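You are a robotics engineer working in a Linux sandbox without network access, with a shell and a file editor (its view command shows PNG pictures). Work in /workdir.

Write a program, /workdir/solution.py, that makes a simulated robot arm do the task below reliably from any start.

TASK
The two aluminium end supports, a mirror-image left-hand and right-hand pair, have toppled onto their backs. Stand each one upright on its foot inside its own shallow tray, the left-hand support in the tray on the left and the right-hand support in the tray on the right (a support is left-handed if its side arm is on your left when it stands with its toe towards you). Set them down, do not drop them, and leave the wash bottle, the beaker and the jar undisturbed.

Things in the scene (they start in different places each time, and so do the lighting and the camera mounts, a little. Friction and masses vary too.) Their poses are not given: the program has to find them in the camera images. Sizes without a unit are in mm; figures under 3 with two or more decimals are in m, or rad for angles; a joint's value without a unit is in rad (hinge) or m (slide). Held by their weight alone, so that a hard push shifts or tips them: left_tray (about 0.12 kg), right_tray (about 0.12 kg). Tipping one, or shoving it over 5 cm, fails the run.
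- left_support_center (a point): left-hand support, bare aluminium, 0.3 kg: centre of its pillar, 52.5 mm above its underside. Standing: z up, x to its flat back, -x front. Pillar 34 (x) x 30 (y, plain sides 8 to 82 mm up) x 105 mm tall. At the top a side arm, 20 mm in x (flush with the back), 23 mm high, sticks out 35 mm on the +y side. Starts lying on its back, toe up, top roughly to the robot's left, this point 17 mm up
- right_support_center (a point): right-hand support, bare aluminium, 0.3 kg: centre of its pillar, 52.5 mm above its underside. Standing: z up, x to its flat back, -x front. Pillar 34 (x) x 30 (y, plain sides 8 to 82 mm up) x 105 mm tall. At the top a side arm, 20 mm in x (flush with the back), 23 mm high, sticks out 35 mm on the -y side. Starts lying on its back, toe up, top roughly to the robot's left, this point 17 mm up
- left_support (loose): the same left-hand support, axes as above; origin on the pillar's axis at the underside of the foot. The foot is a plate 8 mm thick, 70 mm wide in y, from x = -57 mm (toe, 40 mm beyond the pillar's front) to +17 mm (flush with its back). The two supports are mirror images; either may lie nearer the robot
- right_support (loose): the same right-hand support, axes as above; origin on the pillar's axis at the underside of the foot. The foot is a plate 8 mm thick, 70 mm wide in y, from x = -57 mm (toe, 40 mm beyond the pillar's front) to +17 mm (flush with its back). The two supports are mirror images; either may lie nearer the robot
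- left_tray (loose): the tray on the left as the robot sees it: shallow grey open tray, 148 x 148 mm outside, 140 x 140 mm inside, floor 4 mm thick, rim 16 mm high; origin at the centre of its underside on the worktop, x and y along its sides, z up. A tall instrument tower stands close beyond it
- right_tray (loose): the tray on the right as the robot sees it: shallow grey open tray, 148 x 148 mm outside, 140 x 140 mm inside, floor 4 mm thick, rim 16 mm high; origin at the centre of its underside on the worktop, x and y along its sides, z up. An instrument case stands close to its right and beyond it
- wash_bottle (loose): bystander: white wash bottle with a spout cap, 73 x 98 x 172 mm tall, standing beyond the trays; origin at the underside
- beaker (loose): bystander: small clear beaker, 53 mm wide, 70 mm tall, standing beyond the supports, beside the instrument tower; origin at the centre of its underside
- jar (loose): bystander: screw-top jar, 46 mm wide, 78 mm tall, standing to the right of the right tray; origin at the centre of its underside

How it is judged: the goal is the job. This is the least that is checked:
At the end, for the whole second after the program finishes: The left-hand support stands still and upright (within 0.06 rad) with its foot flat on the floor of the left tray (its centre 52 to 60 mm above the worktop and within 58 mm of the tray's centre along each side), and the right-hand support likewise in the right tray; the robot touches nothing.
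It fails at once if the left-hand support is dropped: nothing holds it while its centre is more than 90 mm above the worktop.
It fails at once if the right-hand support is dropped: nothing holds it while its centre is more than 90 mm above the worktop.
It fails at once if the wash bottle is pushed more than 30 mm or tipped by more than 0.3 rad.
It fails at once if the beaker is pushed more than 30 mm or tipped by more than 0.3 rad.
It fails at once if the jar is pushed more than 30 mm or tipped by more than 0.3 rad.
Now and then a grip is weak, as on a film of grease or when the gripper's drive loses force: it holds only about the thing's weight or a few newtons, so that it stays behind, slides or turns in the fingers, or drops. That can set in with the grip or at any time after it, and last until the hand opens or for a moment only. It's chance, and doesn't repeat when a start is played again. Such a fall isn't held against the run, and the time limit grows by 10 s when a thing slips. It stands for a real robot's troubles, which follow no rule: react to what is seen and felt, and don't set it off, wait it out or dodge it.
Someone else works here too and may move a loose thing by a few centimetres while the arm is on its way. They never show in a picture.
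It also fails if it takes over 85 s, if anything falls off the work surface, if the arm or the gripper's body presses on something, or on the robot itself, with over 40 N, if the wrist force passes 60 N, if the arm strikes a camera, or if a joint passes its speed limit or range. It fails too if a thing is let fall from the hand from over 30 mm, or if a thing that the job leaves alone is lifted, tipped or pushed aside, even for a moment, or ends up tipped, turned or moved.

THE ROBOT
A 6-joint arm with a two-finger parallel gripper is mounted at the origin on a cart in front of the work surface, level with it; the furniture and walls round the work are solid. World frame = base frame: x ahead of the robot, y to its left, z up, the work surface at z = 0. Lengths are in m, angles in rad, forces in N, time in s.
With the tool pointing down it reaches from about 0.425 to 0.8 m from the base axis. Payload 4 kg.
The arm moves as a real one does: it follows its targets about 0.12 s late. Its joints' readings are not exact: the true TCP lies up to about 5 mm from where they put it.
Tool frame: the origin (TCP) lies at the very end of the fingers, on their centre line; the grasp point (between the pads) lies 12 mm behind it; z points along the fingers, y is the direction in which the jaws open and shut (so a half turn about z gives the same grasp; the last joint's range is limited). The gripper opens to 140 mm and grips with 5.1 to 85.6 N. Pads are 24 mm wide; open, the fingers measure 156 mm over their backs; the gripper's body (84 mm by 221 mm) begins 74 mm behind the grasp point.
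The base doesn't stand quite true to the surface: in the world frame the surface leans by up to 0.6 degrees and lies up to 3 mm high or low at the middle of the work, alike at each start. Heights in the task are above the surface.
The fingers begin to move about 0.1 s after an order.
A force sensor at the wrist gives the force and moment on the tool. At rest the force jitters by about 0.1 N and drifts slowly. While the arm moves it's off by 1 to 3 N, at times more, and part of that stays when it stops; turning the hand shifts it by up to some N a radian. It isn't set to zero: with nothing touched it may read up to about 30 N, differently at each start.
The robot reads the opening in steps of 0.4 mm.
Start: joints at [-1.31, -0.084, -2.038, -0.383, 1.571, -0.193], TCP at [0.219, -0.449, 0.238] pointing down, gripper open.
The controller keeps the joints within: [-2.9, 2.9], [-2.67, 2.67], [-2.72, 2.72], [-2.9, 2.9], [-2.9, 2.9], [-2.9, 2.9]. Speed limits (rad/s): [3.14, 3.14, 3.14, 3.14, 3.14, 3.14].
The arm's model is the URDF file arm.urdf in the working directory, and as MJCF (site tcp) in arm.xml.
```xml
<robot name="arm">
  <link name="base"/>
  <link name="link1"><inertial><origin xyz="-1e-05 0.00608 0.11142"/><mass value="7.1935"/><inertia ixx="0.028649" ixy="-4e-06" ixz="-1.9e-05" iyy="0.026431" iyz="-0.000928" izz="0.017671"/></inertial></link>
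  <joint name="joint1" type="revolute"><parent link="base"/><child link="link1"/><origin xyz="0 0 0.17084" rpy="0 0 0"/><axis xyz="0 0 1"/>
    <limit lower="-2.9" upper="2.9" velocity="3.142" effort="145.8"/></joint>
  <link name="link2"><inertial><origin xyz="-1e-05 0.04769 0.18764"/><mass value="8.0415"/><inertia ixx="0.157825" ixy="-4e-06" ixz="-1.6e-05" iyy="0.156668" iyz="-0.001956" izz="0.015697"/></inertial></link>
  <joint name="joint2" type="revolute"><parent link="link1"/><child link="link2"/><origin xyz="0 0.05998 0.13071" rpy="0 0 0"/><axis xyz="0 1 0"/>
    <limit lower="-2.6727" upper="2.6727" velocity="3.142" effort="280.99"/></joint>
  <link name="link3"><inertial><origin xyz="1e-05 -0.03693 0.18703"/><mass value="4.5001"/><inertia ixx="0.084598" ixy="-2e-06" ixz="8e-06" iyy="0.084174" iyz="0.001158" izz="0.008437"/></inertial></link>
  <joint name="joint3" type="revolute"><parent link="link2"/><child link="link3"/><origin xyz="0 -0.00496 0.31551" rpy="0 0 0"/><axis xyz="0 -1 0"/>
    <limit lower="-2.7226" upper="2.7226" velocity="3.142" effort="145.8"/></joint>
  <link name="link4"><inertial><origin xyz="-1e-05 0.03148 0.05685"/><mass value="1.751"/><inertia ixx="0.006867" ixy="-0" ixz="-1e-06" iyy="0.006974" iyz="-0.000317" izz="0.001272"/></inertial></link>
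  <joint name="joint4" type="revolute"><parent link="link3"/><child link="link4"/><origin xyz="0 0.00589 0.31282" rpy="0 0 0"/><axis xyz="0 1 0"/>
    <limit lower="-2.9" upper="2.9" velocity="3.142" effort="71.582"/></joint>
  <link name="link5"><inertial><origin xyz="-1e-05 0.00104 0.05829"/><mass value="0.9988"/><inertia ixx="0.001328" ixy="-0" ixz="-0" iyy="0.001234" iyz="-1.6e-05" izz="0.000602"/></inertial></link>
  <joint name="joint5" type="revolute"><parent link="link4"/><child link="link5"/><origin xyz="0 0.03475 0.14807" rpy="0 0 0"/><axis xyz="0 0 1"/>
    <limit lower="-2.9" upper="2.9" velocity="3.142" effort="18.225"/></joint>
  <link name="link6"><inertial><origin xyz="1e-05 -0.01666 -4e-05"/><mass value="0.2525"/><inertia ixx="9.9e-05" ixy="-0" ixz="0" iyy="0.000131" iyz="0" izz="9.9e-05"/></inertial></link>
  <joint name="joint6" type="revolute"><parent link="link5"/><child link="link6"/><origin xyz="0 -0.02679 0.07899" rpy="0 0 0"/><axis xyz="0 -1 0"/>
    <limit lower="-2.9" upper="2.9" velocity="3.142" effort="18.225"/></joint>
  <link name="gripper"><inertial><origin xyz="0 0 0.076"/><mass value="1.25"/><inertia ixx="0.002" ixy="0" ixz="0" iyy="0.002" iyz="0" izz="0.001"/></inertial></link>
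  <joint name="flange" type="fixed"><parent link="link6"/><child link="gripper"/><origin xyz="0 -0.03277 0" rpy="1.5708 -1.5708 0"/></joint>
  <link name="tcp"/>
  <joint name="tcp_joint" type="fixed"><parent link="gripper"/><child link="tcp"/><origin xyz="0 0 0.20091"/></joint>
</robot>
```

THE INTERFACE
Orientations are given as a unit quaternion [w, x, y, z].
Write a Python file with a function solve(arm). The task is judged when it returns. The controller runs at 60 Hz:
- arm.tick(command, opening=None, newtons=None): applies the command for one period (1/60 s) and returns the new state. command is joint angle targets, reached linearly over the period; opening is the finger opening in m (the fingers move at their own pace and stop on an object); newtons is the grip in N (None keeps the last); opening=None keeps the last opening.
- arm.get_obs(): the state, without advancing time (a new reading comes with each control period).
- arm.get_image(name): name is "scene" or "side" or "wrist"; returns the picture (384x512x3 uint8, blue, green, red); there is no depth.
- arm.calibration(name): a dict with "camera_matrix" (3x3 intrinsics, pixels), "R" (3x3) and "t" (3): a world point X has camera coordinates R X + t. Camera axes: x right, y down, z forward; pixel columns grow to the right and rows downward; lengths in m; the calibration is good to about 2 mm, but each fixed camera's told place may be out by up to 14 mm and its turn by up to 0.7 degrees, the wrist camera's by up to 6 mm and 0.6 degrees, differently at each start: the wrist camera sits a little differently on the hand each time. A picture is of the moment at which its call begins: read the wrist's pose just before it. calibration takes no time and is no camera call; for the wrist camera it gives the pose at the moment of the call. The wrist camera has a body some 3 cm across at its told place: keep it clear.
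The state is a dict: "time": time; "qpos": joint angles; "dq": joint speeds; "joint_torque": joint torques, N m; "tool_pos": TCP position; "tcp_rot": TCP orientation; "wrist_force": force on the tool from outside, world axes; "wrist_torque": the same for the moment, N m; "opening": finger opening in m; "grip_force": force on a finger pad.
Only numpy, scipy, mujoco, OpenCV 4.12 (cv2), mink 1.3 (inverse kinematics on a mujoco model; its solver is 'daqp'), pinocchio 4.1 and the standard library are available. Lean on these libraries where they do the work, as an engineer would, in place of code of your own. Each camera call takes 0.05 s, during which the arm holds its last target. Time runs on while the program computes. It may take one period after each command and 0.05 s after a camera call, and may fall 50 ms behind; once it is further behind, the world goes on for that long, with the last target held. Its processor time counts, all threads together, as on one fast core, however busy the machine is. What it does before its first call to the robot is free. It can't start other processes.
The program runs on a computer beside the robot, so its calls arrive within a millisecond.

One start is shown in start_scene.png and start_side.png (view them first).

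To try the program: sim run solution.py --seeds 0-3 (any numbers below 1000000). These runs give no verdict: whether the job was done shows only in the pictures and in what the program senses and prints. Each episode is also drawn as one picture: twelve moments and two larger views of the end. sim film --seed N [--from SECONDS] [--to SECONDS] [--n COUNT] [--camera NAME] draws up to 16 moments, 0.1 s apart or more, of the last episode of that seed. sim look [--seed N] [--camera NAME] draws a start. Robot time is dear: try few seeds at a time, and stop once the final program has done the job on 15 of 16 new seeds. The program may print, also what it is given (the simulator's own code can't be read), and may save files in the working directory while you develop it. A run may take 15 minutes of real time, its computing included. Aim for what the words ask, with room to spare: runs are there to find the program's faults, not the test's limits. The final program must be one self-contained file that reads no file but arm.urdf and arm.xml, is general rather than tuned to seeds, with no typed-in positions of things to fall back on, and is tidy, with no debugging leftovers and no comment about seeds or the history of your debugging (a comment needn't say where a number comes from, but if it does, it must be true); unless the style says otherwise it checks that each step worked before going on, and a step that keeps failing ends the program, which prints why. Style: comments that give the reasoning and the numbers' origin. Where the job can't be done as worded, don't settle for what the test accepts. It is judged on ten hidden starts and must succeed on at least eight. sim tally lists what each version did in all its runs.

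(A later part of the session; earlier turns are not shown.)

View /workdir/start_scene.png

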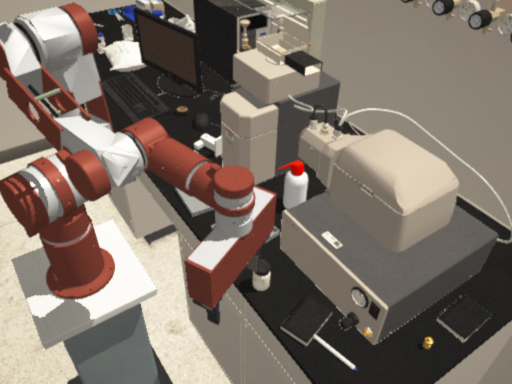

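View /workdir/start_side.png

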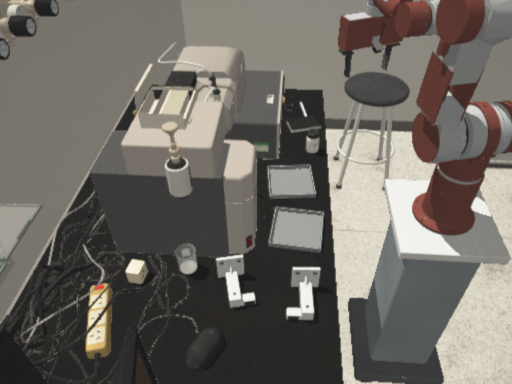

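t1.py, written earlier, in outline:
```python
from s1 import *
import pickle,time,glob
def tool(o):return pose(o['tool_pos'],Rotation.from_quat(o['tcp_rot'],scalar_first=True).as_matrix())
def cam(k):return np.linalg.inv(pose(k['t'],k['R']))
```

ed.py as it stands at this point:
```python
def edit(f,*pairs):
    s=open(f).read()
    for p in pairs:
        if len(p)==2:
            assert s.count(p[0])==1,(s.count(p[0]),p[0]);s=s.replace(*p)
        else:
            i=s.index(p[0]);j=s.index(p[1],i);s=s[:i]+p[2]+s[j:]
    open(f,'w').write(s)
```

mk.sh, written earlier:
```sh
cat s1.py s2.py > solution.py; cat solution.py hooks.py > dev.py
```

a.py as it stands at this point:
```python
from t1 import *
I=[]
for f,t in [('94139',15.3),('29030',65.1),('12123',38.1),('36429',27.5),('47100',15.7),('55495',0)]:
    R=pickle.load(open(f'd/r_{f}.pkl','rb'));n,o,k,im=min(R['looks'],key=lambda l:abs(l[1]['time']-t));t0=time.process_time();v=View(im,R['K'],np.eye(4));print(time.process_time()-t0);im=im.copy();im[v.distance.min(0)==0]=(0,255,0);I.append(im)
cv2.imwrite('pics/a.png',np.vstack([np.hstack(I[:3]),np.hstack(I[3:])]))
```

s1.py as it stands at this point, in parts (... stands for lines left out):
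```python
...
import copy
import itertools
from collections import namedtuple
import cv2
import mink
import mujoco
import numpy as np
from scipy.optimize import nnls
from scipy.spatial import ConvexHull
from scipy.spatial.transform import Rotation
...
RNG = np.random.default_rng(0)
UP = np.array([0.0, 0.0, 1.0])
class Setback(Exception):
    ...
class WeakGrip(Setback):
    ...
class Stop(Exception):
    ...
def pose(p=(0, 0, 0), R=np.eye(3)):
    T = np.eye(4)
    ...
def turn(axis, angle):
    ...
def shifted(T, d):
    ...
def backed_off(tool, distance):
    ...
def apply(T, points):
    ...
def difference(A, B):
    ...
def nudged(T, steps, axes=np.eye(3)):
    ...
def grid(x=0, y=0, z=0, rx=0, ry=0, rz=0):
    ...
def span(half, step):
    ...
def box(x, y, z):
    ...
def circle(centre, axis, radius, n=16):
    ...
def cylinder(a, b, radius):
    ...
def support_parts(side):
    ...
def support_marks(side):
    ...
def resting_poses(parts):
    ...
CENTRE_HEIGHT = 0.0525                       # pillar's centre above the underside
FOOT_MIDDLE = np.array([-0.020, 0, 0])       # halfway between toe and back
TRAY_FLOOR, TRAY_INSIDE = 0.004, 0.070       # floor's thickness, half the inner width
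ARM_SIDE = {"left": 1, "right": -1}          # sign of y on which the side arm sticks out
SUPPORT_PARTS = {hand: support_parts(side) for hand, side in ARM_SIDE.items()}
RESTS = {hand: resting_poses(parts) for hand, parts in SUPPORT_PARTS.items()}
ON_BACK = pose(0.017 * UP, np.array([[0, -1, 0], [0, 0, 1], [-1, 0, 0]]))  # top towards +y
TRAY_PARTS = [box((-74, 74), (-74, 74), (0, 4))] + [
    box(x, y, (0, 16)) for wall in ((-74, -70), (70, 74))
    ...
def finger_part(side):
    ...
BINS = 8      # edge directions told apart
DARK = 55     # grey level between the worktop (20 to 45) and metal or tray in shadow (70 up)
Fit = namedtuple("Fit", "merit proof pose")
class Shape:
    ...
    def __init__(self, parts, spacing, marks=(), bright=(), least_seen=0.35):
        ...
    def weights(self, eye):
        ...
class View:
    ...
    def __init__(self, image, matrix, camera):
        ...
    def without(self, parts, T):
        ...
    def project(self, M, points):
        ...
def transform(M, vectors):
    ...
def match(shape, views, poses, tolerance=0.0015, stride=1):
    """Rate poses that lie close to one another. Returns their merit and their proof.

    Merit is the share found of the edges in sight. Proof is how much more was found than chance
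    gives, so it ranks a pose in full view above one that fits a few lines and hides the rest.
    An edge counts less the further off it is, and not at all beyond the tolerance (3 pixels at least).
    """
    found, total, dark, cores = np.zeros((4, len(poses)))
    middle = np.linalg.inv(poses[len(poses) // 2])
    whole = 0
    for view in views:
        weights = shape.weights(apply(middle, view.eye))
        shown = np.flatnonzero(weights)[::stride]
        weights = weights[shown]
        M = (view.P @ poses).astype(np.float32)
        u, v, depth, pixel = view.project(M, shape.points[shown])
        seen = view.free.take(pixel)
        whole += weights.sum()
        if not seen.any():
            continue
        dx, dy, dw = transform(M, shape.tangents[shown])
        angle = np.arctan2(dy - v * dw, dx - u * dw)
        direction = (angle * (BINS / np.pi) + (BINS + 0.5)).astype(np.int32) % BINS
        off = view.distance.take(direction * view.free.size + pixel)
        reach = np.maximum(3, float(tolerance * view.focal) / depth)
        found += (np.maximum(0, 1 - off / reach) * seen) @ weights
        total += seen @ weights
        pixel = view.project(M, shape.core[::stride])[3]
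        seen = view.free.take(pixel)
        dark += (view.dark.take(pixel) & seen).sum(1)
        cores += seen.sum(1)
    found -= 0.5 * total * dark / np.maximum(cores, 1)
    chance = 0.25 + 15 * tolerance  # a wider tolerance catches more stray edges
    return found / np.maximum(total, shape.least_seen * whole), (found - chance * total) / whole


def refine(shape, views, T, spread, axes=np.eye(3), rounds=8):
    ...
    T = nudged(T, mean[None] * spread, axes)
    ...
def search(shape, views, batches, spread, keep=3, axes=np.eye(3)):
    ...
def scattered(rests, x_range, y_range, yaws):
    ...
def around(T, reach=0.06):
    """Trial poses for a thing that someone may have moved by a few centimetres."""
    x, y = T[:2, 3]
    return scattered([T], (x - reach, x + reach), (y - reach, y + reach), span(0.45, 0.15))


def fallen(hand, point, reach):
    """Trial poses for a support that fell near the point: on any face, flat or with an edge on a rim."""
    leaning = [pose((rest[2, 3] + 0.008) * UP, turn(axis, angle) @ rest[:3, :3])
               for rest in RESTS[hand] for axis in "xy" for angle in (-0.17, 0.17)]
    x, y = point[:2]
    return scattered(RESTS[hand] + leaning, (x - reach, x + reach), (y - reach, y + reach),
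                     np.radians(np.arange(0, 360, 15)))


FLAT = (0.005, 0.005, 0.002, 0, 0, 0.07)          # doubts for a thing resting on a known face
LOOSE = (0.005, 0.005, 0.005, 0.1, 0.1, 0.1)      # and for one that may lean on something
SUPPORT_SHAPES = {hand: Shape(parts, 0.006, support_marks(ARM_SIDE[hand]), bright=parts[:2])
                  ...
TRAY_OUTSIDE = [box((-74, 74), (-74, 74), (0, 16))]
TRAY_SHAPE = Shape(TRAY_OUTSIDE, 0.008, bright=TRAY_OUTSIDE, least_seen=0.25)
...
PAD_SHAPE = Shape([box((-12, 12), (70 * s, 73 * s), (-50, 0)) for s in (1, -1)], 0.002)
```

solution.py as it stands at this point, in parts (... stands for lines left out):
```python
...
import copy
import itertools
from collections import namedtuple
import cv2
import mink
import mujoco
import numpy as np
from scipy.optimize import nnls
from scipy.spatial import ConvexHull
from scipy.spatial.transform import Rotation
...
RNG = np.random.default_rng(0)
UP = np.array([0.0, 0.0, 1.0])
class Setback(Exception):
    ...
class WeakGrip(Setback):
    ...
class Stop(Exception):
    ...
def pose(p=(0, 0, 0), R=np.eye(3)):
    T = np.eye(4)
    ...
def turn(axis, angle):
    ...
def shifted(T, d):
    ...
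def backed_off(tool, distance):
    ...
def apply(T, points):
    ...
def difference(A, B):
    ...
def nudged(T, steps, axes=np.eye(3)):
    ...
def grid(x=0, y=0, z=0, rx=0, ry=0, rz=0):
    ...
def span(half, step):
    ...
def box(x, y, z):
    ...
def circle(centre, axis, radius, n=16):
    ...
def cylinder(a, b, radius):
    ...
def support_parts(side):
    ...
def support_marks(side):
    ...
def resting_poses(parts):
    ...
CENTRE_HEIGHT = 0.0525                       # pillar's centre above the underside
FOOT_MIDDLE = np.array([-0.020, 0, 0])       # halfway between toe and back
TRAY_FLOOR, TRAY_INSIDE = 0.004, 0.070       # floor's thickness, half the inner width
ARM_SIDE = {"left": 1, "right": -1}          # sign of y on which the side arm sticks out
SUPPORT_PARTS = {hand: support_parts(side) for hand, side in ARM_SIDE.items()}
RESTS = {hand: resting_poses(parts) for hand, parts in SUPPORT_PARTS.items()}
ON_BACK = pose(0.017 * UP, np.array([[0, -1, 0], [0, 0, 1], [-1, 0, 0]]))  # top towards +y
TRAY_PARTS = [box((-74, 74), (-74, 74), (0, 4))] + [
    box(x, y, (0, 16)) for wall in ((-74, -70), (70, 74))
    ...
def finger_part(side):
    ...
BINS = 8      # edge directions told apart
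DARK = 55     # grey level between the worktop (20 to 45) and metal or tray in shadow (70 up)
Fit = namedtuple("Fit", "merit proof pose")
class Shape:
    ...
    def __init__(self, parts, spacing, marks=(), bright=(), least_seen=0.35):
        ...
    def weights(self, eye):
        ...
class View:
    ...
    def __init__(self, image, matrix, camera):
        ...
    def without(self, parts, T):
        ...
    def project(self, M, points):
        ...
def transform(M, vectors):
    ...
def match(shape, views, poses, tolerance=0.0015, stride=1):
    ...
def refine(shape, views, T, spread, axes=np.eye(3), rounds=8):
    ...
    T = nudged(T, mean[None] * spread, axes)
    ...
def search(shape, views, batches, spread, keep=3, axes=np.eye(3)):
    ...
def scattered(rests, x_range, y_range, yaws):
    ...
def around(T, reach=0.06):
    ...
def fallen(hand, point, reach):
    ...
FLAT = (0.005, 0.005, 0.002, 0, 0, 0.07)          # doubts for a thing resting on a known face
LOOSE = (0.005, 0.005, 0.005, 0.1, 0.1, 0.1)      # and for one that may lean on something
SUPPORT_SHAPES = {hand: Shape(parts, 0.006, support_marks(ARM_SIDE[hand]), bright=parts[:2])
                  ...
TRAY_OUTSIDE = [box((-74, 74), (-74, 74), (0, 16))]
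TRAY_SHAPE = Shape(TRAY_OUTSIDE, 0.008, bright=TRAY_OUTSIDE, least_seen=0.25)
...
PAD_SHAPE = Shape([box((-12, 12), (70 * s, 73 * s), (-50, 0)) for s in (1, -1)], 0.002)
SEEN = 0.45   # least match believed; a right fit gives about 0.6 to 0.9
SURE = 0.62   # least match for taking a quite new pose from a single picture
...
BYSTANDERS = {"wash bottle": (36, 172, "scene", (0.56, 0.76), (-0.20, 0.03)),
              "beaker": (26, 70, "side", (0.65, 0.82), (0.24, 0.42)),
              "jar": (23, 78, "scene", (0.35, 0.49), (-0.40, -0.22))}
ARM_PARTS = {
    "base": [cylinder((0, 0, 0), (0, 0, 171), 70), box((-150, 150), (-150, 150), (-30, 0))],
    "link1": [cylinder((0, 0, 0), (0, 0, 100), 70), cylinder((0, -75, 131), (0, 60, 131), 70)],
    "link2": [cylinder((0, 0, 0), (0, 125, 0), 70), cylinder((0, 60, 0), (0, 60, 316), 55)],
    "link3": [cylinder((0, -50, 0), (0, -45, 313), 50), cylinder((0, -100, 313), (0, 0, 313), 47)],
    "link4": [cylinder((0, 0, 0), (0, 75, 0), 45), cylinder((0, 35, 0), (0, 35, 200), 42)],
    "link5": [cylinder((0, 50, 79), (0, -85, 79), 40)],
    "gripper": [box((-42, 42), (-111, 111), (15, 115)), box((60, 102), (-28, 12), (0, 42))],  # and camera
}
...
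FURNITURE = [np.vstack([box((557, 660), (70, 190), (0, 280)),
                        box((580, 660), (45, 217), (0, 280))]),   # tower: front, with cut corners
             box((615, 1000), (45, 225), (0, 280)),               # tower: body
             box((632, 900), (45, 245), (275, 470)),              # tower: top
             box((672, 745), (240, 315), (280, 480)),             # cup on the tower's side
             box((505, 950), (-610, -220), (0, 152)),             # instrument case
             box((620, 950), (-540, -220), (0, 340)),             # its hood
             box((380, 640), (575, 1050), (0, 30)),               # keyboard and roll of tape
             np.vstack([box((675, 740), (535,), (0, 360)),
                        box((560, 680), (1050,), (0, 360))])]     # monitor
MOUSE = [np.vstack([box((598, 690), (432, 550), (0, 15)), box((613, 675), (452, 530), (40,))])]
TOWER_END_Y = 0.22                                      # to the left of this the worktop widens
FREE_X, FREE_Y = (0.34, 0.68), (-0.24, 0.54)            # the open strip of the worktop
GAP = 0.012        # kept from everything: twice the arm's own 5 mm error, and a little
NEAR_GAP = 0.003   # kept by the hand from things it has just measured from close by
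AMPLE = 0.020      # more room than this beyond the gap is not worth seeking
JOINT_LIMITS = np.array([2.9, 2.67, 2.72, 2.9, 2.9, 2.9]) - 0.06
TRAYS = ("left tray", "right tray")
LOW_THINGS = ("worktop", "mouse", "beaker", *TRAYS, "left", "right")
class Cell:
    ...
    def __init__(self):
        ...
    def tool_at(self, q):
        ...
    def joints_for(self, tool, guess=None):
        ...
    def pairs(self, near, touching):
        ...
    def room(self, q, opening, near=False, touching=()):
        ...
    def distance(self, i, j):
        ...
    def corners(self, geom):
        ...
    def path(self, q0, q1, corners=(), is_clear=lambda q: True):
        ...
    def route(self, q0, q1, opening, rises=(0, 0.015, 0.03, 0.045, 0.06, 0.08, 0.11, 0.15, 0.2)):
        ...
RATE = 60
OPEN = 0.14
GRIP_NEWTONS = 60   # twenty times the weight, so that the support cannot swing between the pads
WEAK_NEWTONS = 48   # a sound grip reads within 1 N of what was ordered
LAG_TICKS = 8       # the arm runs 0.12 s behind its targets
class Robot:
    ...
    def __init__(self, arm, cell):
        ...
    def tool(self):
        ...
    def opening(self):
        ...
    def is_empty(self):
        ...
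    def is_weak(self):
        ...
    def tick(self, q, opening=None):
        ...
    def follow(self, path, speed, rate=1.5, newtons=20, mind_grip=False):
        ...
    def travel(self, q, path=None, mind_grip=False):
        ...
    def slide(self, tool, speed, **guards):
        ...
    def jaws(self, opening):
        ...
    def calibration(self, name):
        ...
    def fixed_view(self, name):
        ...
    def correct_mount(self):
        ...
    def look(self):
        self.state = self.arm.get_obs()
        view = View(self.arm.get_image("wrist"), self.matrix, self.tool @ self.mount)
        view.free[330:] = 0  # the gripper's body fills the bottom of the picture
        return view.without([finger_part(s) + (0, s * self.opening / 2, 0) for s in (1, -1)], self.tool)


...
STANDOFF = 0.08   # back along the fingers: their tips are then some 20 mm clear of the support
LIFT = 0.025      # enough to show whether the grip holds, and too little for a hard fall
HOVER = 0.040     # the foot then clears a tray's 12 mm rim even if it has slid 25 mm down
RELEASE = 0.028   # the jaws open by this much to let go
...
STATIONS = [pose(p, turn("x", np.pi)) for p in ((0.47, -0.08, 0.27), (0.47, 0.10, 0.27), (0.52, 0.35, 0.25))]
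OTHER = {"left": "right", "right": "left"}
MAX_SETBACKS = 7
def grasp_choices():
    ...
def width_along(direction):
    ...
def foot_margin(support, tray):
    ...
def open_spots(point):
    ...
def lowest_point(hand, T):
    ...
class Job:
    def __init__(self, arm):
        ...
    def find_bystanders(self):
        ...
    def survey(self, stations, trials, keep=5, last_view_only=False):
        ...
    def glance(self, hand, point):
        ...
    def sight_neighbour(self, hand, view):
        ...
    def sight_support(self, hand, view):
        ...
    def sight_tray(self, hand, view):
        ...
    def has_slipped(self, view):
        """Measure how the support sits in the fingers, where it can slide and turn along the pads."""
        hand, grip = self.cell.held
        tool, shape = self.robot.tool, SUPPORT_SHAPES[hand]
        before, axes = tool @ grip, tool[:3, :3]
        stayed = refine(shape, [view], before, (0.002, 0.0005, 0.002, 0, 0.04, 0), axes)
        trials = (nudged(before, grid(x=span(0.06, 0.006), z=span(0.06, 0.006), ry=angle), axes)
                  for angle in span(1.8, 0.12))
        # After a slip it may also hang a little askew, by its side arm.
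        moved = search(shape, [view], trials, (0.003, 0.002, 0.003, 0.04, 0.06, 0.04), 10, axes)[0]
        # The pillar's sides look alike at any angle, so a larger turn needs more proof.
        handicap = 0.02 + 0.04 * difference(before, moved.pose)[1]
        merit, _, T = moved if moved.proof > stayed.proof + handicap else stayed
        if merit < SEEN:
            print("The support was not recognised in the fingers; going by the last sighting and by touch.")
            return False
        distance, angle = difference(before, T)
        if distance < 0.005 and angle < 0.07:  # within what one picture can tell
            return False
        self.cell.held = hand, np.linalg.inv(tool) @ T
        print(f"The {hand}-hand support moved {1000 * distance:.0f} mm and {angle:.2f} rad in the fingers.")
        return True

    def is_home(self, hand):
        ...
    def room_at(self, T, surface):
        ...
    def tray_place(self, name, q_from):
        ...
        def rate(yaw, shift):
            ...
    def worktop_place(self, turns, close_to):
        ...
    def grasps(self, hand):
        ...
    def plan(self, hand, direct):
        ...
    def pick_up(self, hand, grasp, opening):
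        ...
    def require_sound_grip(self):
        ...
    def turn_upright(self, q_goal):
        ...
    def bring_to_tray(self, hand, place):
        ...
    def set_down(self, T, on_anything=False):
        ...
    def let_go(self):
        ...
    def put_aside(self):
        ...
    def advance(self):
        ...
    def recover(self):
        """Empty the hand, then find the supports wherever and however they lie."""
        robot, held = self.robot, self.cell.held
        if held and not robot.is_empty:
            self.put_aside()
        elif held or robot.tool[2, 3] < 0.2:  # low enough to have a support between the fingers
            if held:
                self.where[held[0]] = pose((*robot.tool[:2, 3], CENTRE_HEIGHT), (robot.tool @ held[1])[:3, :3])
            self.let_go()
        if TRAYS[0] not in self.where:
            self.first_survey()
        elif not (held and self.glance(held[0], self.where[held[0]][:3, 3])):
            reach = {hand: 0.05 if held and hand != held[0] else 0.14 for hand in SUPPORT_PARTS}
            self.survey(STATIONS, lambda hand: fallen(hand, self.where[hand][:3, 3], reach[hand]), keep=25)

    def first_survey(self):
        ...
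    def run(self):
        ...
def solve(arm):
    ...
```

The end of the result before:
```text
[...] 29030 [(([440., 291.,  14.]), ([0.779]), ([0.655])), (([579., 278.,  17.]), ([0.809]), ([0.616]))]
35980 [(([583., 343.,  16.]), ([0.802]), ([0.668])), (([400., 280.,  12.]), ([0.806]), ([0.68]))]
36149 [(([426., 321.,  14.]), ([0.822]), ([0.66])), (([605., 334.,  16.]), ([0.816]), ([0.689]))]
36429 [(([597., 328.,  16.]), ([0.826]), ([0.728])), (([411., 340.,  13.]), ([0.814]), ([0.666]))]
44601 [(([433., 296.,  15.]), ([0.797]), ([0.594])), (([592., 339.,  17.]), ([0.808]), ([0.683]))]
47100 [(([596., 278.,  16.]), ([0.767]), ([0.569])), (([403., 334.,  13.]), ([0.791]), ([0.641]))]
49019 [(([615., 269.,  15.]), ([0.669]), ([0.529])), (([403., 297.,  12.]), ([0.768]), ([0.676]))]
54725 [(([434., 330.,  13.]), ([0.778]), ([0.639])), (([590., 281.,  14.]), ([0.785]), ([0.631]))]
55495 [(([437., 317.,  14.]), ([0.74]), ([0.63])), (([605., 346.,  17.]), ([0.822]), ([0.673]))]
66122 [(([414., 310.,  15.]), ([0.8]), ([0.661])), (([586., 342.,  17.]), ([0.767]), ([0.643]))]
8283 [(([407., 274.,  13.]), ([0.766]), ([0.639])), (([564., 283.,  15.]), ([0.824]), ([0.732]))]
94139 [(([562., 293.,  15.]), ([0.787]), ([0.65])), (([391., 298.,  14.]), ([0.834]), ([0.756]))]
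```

```bash
cd /workdir; sed '/^for f,gi/,$d' t6.py > t7.py; cat >> t7.py <<'E'
from t1 import drawfit
I=[];sh=SUPPORT_SHAPES['right'];sp=(0.003, 0.002, 0.003, 0.04, 0.06, 0.04)
for f,gi,t in[('35980',0,12.9),('114367',12,20.4),('15188',0,24),('8283',0,15.3)]:
    a.L=min(load(f),key=lambda l:abs(l[1]['time']-t));v=j.robot.look();B=j.robot.tool@np.linalg.inv(up(G[gi]));ax=j.robot.tool[:3,:3]
    print(f)
    for name,angs in(('near',span(.24,.12)),('all',span(1.8,.12))):
        r=search(sh,[v],(nudged(B,grid(x=span(.06,.006),z=span(.06,.006),ry=x),ax) for x in angs),sp,10,ax)
        r2=refine(sh,[v],r[0].pose,sp,ax,14)
        print(name,np.array([[x.merit,x.proof] for x in r[:4]+[r2]]).ravel(),ps(r2.pose),np.array([match(sh,[v],r2.pose[None],t,s)[1] for t,s in((.01,3),(.01,1),(.005,1))]).ravel())
        im=a.L[3].copy();im[v.free==0]//=2;drawfit(im,v,sh,r2.pose);I.append(im)
cv2.imwrite('pics/a.png',np.vstack([np.hstack(I[::2]),np.hstack(I[1::2])]))
E
OPENBLAS_NUM_THREADS=1 python3 t7.py
```

View /workdir/pics/a.png

```text
35980
near [0.7518 0.2986 0.6422 0.2354 0.4639 0.1261 0.4243 0.111  0.7648 0.3067] [405. 262.  74.] up[ 0.01 -0.07  1.  ] [0.3474 0.3459 0.3647]
all [0.4611 0.1666 0.4598 0.153  0.4323 0.1189 0.3757 0.0802 0.4971 0.2055] [395. 327.  94.] up[ 0.88 -0.05  0.46] [0.366  0.4076 0.3876]
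114367
near [0.7699 0.3658 0.7653 0.3625 0.6413 0.2702 0.4542 0.1351 0.7947 0.3841] [560. 274.  78.] up[ 0.08 -0.06  0.99] [0.4191 0.4172 0.4483]
all [0.5448 0.2087 0.5332 0.1884 0.5017 0.1741 0.4147 0.1308 0.6217 0.2587] [571. 249.  56.] up[-0.99  0.03  0.11] [0.3702 0.3536 0.335 ]
15188
near [0.702  0.2971 0.487  0.1834 0.5211 0.1795 0.4766 0.1461 0.7505 0.3236] [434.  25. 120.] up[ 0.02 -0.06  1.  ] [0.3491 0.3655 0.3796]
all [0.4692 0.1352 0.4159 0.1052 0.4563 0.1006 0.4071 0.1002 0.512  0.1647] [423.  85. 143.] up[-0.97 -0.03 -0.24] [0.2392 0.2809 0.2653]
8283
near [0.6675 0.2527 0.4744 0.1555 0.3728 0.0672 0.3597 0.0534 0.7512 0.3004] [434.  21. 117.] up[ 0.02 -0.06  1.  ] [0.3386 0.3474 0.3653]
all [0.5114 0.1883 0.4638 0.1587 0.4215 0.1456 0.4296 0.1429 0.521  0.1996] [417. 108. 157.] up[0.89 0.03 0.45] [0.3972 0.3921 0.3624]
```

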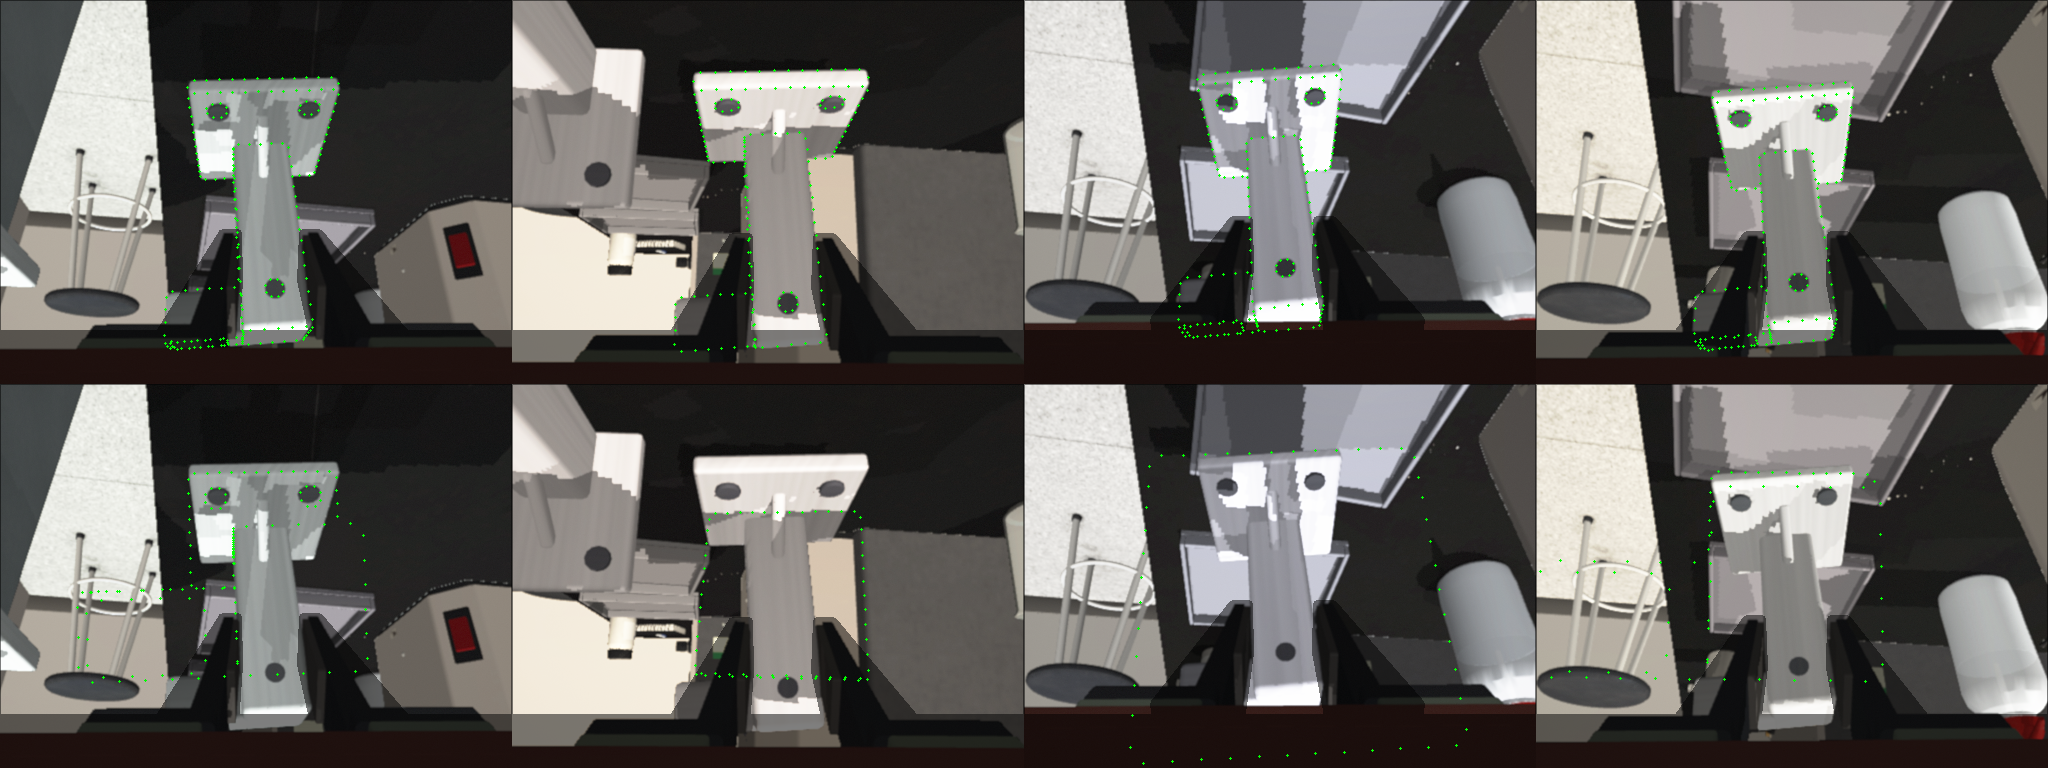

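```bash
cd /workdir; python3 - <<'E'
from ed import edit
edit('s1.py',
("np.maximum(3, float(tolerance * view.focal) / depth)","np.clip(float(tolerance * view.focal) / depth, 3, 16)"),
("(3 pixels at least)","(3 to 16 pixels)"),
("(x - reach, x + reach), (y - reach, y + reach),\n","(x - reach, x + reach), (y - reach, y + reach),\n"))
edit('s2.py',
("view.free[330:]","view.free[322:]"),
("else 0.14 for","else 0.12 for"),
('        trials = (nudged(before','        # The pillar\'s sides look','''        doubt = (0.003, 0.002, 0.003, 0.04, 0.06, 0.04)  # it may also hang askew, by its side arm
        slides, fits = span(0.054, 0.006), []
        for band in np.array_split(span(1.8, 0.12), 7):  # each band of turns gets its own hearing
            trials = (nudged(before, grid(x=slides, z=slides, ry=angle), axes) for angle in band)
            fits += search(shape, [view], trials, doubt, axes=axes)
        moved = refine(shape, [view], max(fits, key=lambda fit: fit.proof).pose, doubt, axes, rounds=14)
'''),
("moved if moved.proof > stayed.proof + handicap else stayed","moved if moved.proof > stayed.proof + handicap and moved.merit > stayed.merit else stayed"))
E
sh mk.sh; sed -i '/^for f in sorted/,$d' t6.py; OPENBLAS_NUM_THREADS=1 python3 t6.py | grep -v '^The r'
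(cat dev.py inj.py; echo "WHO='right';COND=lambda T:T[2,2]>.45") > inj1.py
(cat dev.py inj.py; echo "WHO='right';COND=lambda T:T[1,3]<.12") > inj2.py
(cat dev.py inj.py; echo "WHO='left';COND=lambda T:T[2,2]>.2;SLACK=.034") > inj3.py
F='correct_m|find_by|sight_[nt]|has_slipped.*False, 60|tray \['
(sim run inj1.py --seeds 22; sim run inj2.py --seeds 24-25;sim run inj3.py --seeds 26-27) >o5; grep -vE "$F" o5 | cut -c1-170
```

```text
35980 10.2 False [399. 282.  38.] up[-1.  0.  0.] 0.18
The support was not recognised in the fingers; going by the last sighting and by touch.
35980 12.9 False [405. 270. 104.] up[0. 0. 1.] 0.16
35980 12.9 True [405. 263.  74.] up[ 0.02 -0.07  1.  ] 0.17
35980 14.9 True [407. 264.  51.] up[-0.01 -0.06  1.  ] 0.18
35980 15.0 True [407. 264.  51.] up[-0.01 -0.06  1.  ] 0.17
35980 16.3 True [407. 265.  51.] up[-0.01 -0.04  1.  ] 0.18
35980 16.4 True [407. 264.  51.] up[-0.01 -0.04  1.  ] 0.18
114367 17.8 False [601. 337.  40.] up[-1.  0.  0.] 0.18
114367 20.4 True [560. 274.  78.] up[ 0.08 -0.06  0.99] 0.18
114367 20.5 True [560. 274.  77.] up[ 0.08 -0.06  0.99] 0.18
114367 23.1 True [553. 302.  53.] up[-0.04 -0.06  1.  ] 0.18
15188 18.9 False [586. 292.  39.] up[-1.  0.  0.] 0.19
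15188 21.5 False [560. 340. 104.] up[0. 0. 1.] 0.18
15188 24.0 True [436.  16. 105.] up[-0.32 -0.04  0.95] 0.18
15188 24.1 True [434.  22. 118.] up[ 0.03 -0.06  1.  ] 0.19
15188 26.9 True [517. 317.  47.] up[-0.64  0.    0.77] 0.18
The support was not recognised in the fingers; going by the last sighting and by touch.
15188 28.3 False [524. 304.  80.] up[-0.7   0.    0.72] 0.18
15188 28.4 True [518. 319.  46.] up[-0.65  0.01  0.76] 0.18
8283 10.2 False [563. 282.  40.] up[-1.  0.  0.] 0.18
8283 12.7 False [560. 340. 103.] up[0. 0. 1.] 0.18
8283 15.3 True [434.  21. 117.] up[ 0.03 -0.06  1.  ] 0.18
8283 15.4 True [435.  18. 114.] up[ 0.03 -0.06  1.  ] 0.18
94139 10.2 False [392. 299.  38.] up[-1.  0.  0.] 0.18
94139 12.8 False [399. 289. 103.] up[0. 0. 1.] 0.18
94139 15.3 False [ 431. -166.   96.] up[0. 0. 1.] 0.18
94139 15.4 False [ 431. -166.   96.] up[0. 0. 1.] 0.18
94139 17.8 False [ 431. -167.   56.] up[0.01 0.   1.  ] 0.17
29030 26.7 False [579. 278.  43.] up[-1.  0.  0.] 0.18
29030 29.2 False [560. 340. 103.] up[0. 0. 1.] 0.18
29030 32.5 False [ 454. -134.   86.] up[0.   0.01 1.  ] 0.18
True [422.  29.  60.] up[0.19 0.   0.98] 0.43453457399999973
['[405. 273.  13.] up[-1.   -0.02 -0.  ]', '[422.  33.  61.] up[0.19 0.01 0.98]'] 4.96807588
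['[445.  81.  60.] up[ 0.11 -0.12  0.99]', '[422.  29.  62.] up[0.21 0.02 0.98]'] 5.0609720629999995
seed 22: ran (40.96 s, 2.01 s of it while the program computed)
  peaks (forces smoothed over 0.04 s; joint_speed as a share of its limit): {'wrist_N': 5.83, 'joint_speed': 0.76}
  printed:
    4.2 survey [0.27, 0.79, 0.7, 0.82, 0.69, 0.81, 0.81, 0.82]0.86
          left [583. 343.  15.] up[-1.  0.  0.] yaw-245
          right [400. 280.  13.] up[-1.  0.  0.] yaw-239
    4.2 plan (('right', True), (array([ 0.7071,  0.    , -0.7071]), np.float64(0.09), '[ 444. -161.   56.] up[0. 0. 1.] yaw-80', array([-0.1845,  0.8951, -2.4349, -2.0971
    6.5 sight_support ('right', 0.74, 3, '[399. 282.  14.] up[-1.  0.  0.] yaw-238')
    8.4 sight_support ('right', 0.8, 2, '[399. 281.  13.] up[-1.  0.  0.] yaw-238')
    INJECT 11.2833 [394. 272.  96.] up[-0.56  0.69  0.45] yaw-166
    The right-hand support moved 31 mm and 0.09 rad in the fingers.
    12.5 has_slipped (0.76, True, 57, 0.030711000000000002)
    15.4 has_slipped (0.76, False, 57, 0.030711000000000002)
    18.4 slide ('touch, short by mm', array([ 0.5, -0.8,  7.7]))
    18.4 has_slipped (0.75, False, 57, 0.030711000000000002)
    19.9 sight_support ('right', 0.74, 3, '[ 434. -164.   54.] up[-0. -0.  1.] yaw-90')
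    19.9 plan (('left', True), (array([ 0.7071,  0.    , -0.7071]), np.float64(0.09), '[463.  64.  53.] up[0. 0. 1.] yaw-50', array([ 0.2953,  0.9581, -2.4414, -2.2023,  
    22.6 sight_support ('left', 0.74, 2, '[582. 343.  16.] up[-1. -0.  0.] yaw-245')
    24.5 sight_support ('left', 0.81, 3, '[582. 342.  14.] up[-1. -0.  0.] yaw-245')
    34.1 slide ('touch, short by mm', array([ 0.7, -0.5,  9.1]))
    35.6 sight_support ('left', 0.74, 3, '[462.  66.  54.] up[ 0. -0.  1.] yaw-50')
    39.3 survey [0.28, 0.62, 0.74, 0.78, 0.76, 0.78, 0.78, 0.78]0.78
          left [460.  65.  52.] up[ 0.02 -0.    1.  ] yaw-51
          right [ 436. -162.   53.] up[0.01 0.04 1.  ] yaw-89
    Both supports were seen standing in their trays.
    d/r_35980.pkl
seed 22 drawn, picture: /workdir/pics/film_24_22.png
1 run
seed 24: ran (53.59 s, 3.36 s of it while the program computed)
  peaks (forces smoothed over 0.04 s; joint_speed as a share of its limit): {'wrist_N': 5.81, 'joint_speed': 0.76}; upsets: ['left_support was moved 35 mm at 3.6 s']
  printed:
    4.2 survey [0.31, 0.35, 0.76, 0.82, 0.61, 0.82, 0.61, 0.82]0.82
          left [405. 298.  14.] up[-1.  0.  0.] yaw-237
          right [586. 294.  16.] up[-1.  0.  0.] yaw-240
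    4.2 plan (('right', True), (array([ 0.7071,  0.    , -0.7071]), np.float64(0.09), '[ 443. -158.   56.] up[0. 0. 1.] yaw-80', array([-0.18  ,  0.8945, -2.4419, -2.0997
    6.4 sight_support ('right', 0.71, 3, '[585. 292.  15.] up[-1. -0.  0.] yaw-240')
    8.4 sight_support ('right', 0.79, 2, '[585. 291.  14.] up[-1. -0.  0.] yaw-240')
    INJECT 14.5667 [434. 120. 152.] up[-0.09  0.01  1.  ] yaw-80
    The right-hand support moved 35 mm and 0.13 rad in the fingers.
    15.0 has_slipped (0.79, True, 1, 0.032123)
    Setback at 15.0 s: the grip is not fit to carry on with.
    The right-hand support moved 5 mm and 0.08 rad in the fingers.
    15.0 has_slipped (0.76, True, 2, 0.032123)
    19.6 slide ('touch, short by mm', array([ 0.7, -0.3,  9.5]))
    19.6 has_slipped (0.74, False, 59, 0.030358000000000003)
    21.1 glance (0.76, True, '[460.  63.  53.] up[-0. -0.  1.] yaw-50')
    21.1 plan (('right', True), (array([ 0.7071,  0.    , -0.7071]), np.float64(0.09), '[ 443. -158.   56.] up[0. 0. 1.] yaw-80', array([-0.18  ,  0.8945, -2.4419, -2.099
    22.8 sight_support ('right', 0.68, 2, '[460.  64.  54.] up[-0. -0.  1.] yaw-50')
    24.7 sight_support ('right', 0.81, 1, '[460.  64.  53.] up[-0. -0.  1.] yaw-50')
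    31.0 slide ('touch, short by mm', array([ 0.6, -0.5,  5.9]))
    32.5 sight_support ('right', 0.73, 1, '[ 443. -159.   54.] up[ 0. -0.  1.] yaw-80')
    32.5 plan (('left', True), (array([ 0.7071,  0.    , -0.7071]), np.float64(0.09), '[459.  64.  52.] up[0. 0. 1.] yaw-50', array([ 0.2971,  0.9626, -2.4521, -2.2161,  
    35.7 sight_support ('left', 0.71, 2, '[403. 298.  13.] up[-1.  0.  0.] yaw-237')
    37.6 sight_support ('left', 0.78, 1, '[403. 297.  13.] up[-1.  0.  0.] yaw-237')
    46.7 slide ('touch, short by mm', array([ 0.7, -0.6,  9.5]))
    48.2 sight_support ('left', 0.74, 1, '[459.  64.  54.] up[0. 0. 1.] yaw-50')
    51.9 survey [0.26, 0.31, 0.76, 0.82, 0.6, 0.81, 0.6, 0.81]0.82
          left [457.  66.  52.] up[0.02 0.01 1.  ] yaw-51
          right [ 445. -156.   54.] up[0.01 0.02 1.  ] yaw-80
    Both supports were seen standing in their trays.
    d/r_15188.pkl
seed 25: ran (52.74 s, 3.27 s of it while the program computed)
  peaks (forces smoothed over 0.04 s; joint_speed as a share of its limit): {'wrist_N': 6.75, 'joint_speed': 0.76}
  printed:
    4.2 survey [0.8, 0.29, 0.76, 0.75, 0.8, 0.8, 0.79, 0.79]0.8
          left [407. 274.  14.] up[-1.  0.  0.] yaw-254
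          right [564. 283.  15.] up[-1.  0.  0.] yaw-240
    4.2 plan (('right', True), (array([ 0.7071,  0.    , -0.7071]), np.float64(0.09), '[ 454. -161.   55.] up[0. 0. 1.] yaw-80', array([-0.1815,  0.8886, -2.4067, -2.0599
    6.4 sight_support ('right', 0.74, 3, '[563. 281.  15.] up[-1. -0.  0.] yaw-240')
    8.3 sight_support ('right', 0.76, 1, '[562. 281.  14.] up[-1. -0.  0.] yaw-240')
    INJECT 14.6333 [434. 116. 153.] up[-0.09  0.01  1.  ] yaw-80
    The right-hand support moved 36 mm and 0.12 rad in the fingers.
    15.1 has_slipped (0.72, True, 1, 0.032123)
    Setback at 15.1 s: the grip is not fit to carry on with.
    The right-hand support moved 5 mm and 0.08 rad in the fingers.
    15.1 has_slipped (0.74, True, 1, 0.032123)
    19.1 slide ('touch, short by mm', array([ 1. , -0.3,  9.1]))
    19.1 has_slipped (0.76, False, 59, 0.030358000000000003)
    20.6 glance (0.74, True, '[436.  70.  53.] up[-0.02 -0.    1.  ] yaw-70')
    20.6 plan (('right', True), (array([ 0.7071,  0.    , -0.7071]), np.float64(0.09), '[ 454. -161.   55.] up[0. 0. 1.] yaw-80', array([-0.1815,  0.8886, -2.4067, -2.059
    22.2 sight_support ('right', 0.74, 3, '[436.  71.  54.] up[ 0. -0.  1.] yaw-70')
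    24.1 sight_support ('right', 0.78, 1, '[436.  71.  54.] up[-0. -0.  1.] yaw-71')
    30.3 slide ('touch, short by mm', array([ 0.4, -0.7,  7.2]))
    31.8 sight_support ('right', 0.69, 1, '[ 454. -161.   55.] up[ 0. -0.  1.] yaw-80')
    31.8 plan (('left', True), (array([ 0.7071,  0.    , -0.7071]), np.float64(0.09), '[447.  71.  53.] up[0. 0. 1.] yaw-60', array([ 0.347 ,  0.7311, -2.4818, -1.8161,  
    35.2 sight_support ('left', 0.74, 2, '[405. 273.  14.] up[-1. -0.  0.] yaw-254')
    37.1 sight_support ('left', 0.75, 2, '[405. 272.  12.] up[-1. -0.  0.] yaw-254')
    46.1 slide ('touch, short by mm', array([ 1. , -0.4,  9.1]))
    47.6 sight_support ('left', 0.75, 3, '[446.  72.  55.] up[ 0. -0.  1.] yaw-61')
    51.1 survey [0.26, 0.31, 0.79, 0.78, 0.64, 0.78, 0.77, 0.64]0.79
          left [445.  74.  51.] up[0.02 0.01 1.  ] yaw-61
          right [ 456. -158.   53.] up[0.01 0.03 1.  ] yaw-79
    Both supports were seen standing in their trays.
    d/r_8283.pkl
seed 24 drawn, picture: /workdir/pics/film_26_24.png
seed 25 drawn, picture: /workdir/pics/film_26_25.png
2 run
seed 26: ran (52.05 s, 2.72 s of it while the program computed)
  peaks (forces smoothed over 0.04 s; joint_speed as a share of its limit): {'wrist_N': 6.19, 'joint_speed': 0.76}
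  printed:
    4.2 survey [0.78, 0.27, 0.76, 0.86, 0.76, 0.85, 0.86, 0.43]0.86
          left [606. 309.  15.] up[-1.  0.  0.] yaw-260
          right [427. 319.  13.] up[-1.  0.  0.] yaw-260
    4.2 plan (('right', True), (array([ 0.7071,  0.    , -0.7071]), np.float64(0.09), '[ 460. -156.   55.] up[0. 0. 1.] yaw-80', array([-0.1676,  0.8756, -2.3929, -2.0214
    6.6 sight_support ('right', 0.76, 1, '[428. 319.  13.] up[-1.  0.  0.] yaw-260')
    8.6 sight_support ('right', 0.79, 2, '[428. 318.  12.] up[-1.  0.  0.] yaw-260')
    18.5 slide ('touch, short by mm', array([ 0.6, -0.8,  7.8]))
    20.0 sight_support ('right', 0.66, 3, '[ 460. -158.   55.] up[0. 0. 1.] yaw-81')
    20.0 plan (('left', True), (array([ 0.7986,  0.    , -0.6018]), np.float64(0.09), '[434.  42.  53.] up[0. 0. 1.] yaw-70', array([ 0.3546,  0.6514, -2.4772, -1.5505,  
    22.8 sight_support ('left', 0.69, 2, '[607. 308.  15.] up[-1.  0.  0.] yaw-259')
    24.8 sight_support ('left', 0.77, 3, '[606. 307.  13.] up[-1.  0.  0.] yaw-260')
    INJECT 27.5417 [600. 300.  93.] up[-0.77  0.61  0.2 ] yaw-200
    The left-hand support moved 12 mm and 0.57 rad in the fingers.
    29.1 has_slipped (0.74, True, 56, 0.032123)
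    Setback at 29.1 s: the grip is not fit to carry on with.
    29.1 has_slipped (0.74, False, 56, 0.032123)
    33.6 slide ('touch, short by mm', array([1.7, 0.4, 5.2]))
    33.6 has_slipped (0.77, False, 56, 0.032123)
    35.1 glance (0.74, True, '[611. 284.  50.] up[0.01 0.01 1.  ] yaw-80')
    35.1 plan (('left', True), (array([ 0.7071,  0.    , -0.7071]), np.float64(0.09), '[422.  41.  53.] up[0. 0. 1.] yaw-80', array([ 0.3033,  0.3986, -2.4472, -1.1473,  
    37.0 sight_support ('left', 0.73, 3, '[610. 285.  52.] up[ 0. -0.  1.] yaw-81')
    38.9 sight_support ('left', 0.79, 2, '[611. 284.  51.] up[ 0. -0.  1.] yaw-81')
    45.6 slide ('touch, short by mm', array([ 1.1, -0.2,  8.2]))
    47.1 sight_support ('left', 0.68, 2, '[423.  41.  55.] up[ 0. -0.  1.] yaw-81')
    50.4 survey [0.57, 0.26, 0.76, 0.86, 0.86, 0.74, 0.76, 0.75]0.86
          left [421.  44.  52.] up[0.01 0.   1.  ] yaw-79
          right [ 459. -154.   52.] up[0.01 0.01 1.  ] yaw-80
    Both supports were seen standing in their trays.
    d/r_47643.pkl
seed 27: stopped at 85.00 s: out of time (85.0 s, 11.41 s of it while the program computed)
  peaks (forces smoothed over 0.04 s; joint_speed as a share of its limit): {'wrist_N': 10.34, 'joint_speed': 0.76}; upsets: ['left_support was moved 32 mm at 3.6 s']
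  printed:
    4.2 survey [0.82, 0.32, 0.79, 0.84, 0.52, 0.84, 0.81, 0.36]0.84
          left [583. 349.  16.] up[-1.  0.  0.] yaw-256
          right [430. 295.  14.] up[-1.  0.  0.] yaw-260
    4.2 plan (('right', True), (array([ 0.7071,  0.    , -0.7071]), np.float64(0.09), '[ 459. -158.   56.] up[0. 0. 1.] yaw-80', array([-0.1731,  0.8738, -2.397 , -2.0284
    6.7 sight_support ('right', 0.76, 3, '[428. 297.  14.] up[-1.  0.  0.] yaw-260')
    8.6 sight_support ('right', 0.82, 1, '[429. 296.  12.] up[-1.  0.  0.] yaw-260')
    18.7 slide ('touch, short by mm', array([ 0.6, -0.8,  6.5]))
    20.2 sight_support ('right', 0.72, 1, '[ 460. -159.   55.] up[-0. -0.  1.] yaw-81')
    20.2 plan (('left', True), (array([ 0.7071,  0.    , -0.7071]), np.float64(0.09), '[481.  57.  53.] up[0. 0. 1.] yaw-40', array([ 0.2217,  1.1182, -2.3756, -2.4678,  
    23.1 sight_support ('left', 0.75, 2, '[581. 349.  16.] up[-1.  0.  0.] yaw-256')
    25.0 sight_support ('left', 0.81, 2, '[581. 349.  14.] up[-1.  0.  0.] yaw-256')
    INJECT 27.725 [575. 343.  92.] up[-0.83  0.52  0.2 ] yaw-206
    The left-hand support moved 22 mm and 1.56 rad in the fingers.
    29.8 has_slipped (0.56, True, 56, 0.032476000000000005)
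    Setback at 29.8 s: the grip is not fit to carry on with.
    29.8 has_slipped (0.56, False, 56, 0.032476000000000005)
    31.4 slide ('touch, short by mm', array([ 1.4, -0.1, 74. ]))
    33.0 slide ('touch, short by mm', array([ 2.3,  0.2, 90. ]))
    The left-hand support moved 60 mm and 0.66 rad in the fingers.
    33.0 has_slipped (0.59, True, 56, 0.032476000000000005)
    34.4 glance (0.4, False, '[580. 339.  39.] up[-0.8  -0.05 -0.59] yaw-38')
    39.7 survey [0.29, 0.34, 0.78, 0.81, 0.78, 0.82, 0.81, 0.35]0.82
          left [664. 336.  50.] up[-0.   -0.06  1.  ] yaw16
          right [ 461. -159.   56.] up[0.02 0.02 1.  ] yaw-81
    39.7 plan (('left', True), (array([ 0.    , -0.342 , -0.9397]), np.float64(0.094), '[448.  80.  53.] up[0. 0. 1.] yaw-210', array([-0.2309,  0.2152, -2.6039, -1.3529,
    45.8 sight_support ('left', 0.69, 7, '[664. 332.  48.] up[0. 0. 1.] yaw15')
    47.8 sight_support ('left', 0.68, 1, '[663. 332.  48.] up[ 0. -0.  1.] yaw15')
    Setback at 49.1 s: no clear route.
    52.8 slide ('touch, short by mm', array([1.3, 0.3, 7.3]))
    54.3 glance (0.71, True, '[665. 334.  50.] up[0.01 0.   1.  ] yaw16')
    54.3 plan (('left', True), (array([ 0.    , -0.342 , -0.9397]), np.float64(0.094), '[448.  80.  53.] up[0. 0. 1.] yaw-210', array([-0.2309,  0.2152, -2.6039, -1.3529,
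    55.9 sight_support ('left', 0.64, 3, '[665. 333.  48.] up[-0. -0.  1.] yaw15')
    57.8 sight_support ('left', 0.69, 2, '[665. 334.  49.] up[-0.  0.  1.] yaw16')
    Setback at 59.1 s: no clear route.
    62.7 slide ('touch, short by mm', array([1.3, 0.3, 8.3]))
    64.2 glance (0.7, True, '[667. 335.  49.] up[ 0.01 -0.    1.  ] yaw16')
    64.2 plan (('left', True), (array([ 0.    , -0.342 , -0.9397]), np.float64(0.094), '[448.  80.  53.] up[0. 0. 1.] yaw-210', array([-0.2309,  0.2152, -2.6039, -1.3529,
    65.7 sight_support ('left', 0.67, 3, '[667. 334.  48.] up[0. 0. 1.] yaw16')
    67.7 sight_support ('left', 0.7, 1, '[667. 333.  48.] up[-0.  0.  1.] yaw16')
    Setback at 69.0 s: no clear route.
    72.7 slide ('touch, short by mm', array([1.5, 0.3, 7. ]))
    The left-hand support moved 5 mm and 0.01 rad in the fingers.
    72.7 has_slipped (0.8, True, 60, 0.033888)
    74.2 glance (0.71, True, '[670. 334.  48.] up[0.01 0.01 1.  ] yaw17')
    74.2 plan (('left', True), (array([ 0.    , -0.342 , -0.9397]), np.float64(0.094), '[448.  80.  53.] up[0. 0. 1.] yaw-210', array([-0.2309,  0.2152, -2.6039, -1.3529,
    75.8 sight_support ('left', 0.67, 1, '[670. 334.  48.] up[ 0. -0.  1.] yaw17')
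    77.7 sight_support ('left', 0.69, 1, '[669. 335.  49.] up[0. 0. 1.] yaw17')
    Setback at 78.8 s: the grip went weak.
    78.8 has_slipped (0.85, False, 36, 0.033888)
    80.9 slide ('touch, short by mm', array([0.9, 0.3, 5.3]))
    80.9 has_slipped (0.84, False, 36, 0.033888)
    82.4 glance (0.74, True, '[671. 335.  49.] up[0.01 0.01 1.  ] yaw16')
    82.4 plan (('left', True), (array([ 0.    , -0.342 , -0.9397]), np.float64(0.094), '[448.  80.  53.] up[0. 0. 1.] yaw-210', array([-0.2309,  0.2152, -2.6039, -1.3529,
    84.0 sight_support ('left', 0.68, 2, '[671. 335.  48.] up[-0.  0.  1.] yaw17')
    d/r_24771.pkl
seed 26 drawn, picture: /workdir/pics/film_28_26.png
seed 27 drawn, picture: /workdir/pics/film_28_27.png
2 run
```

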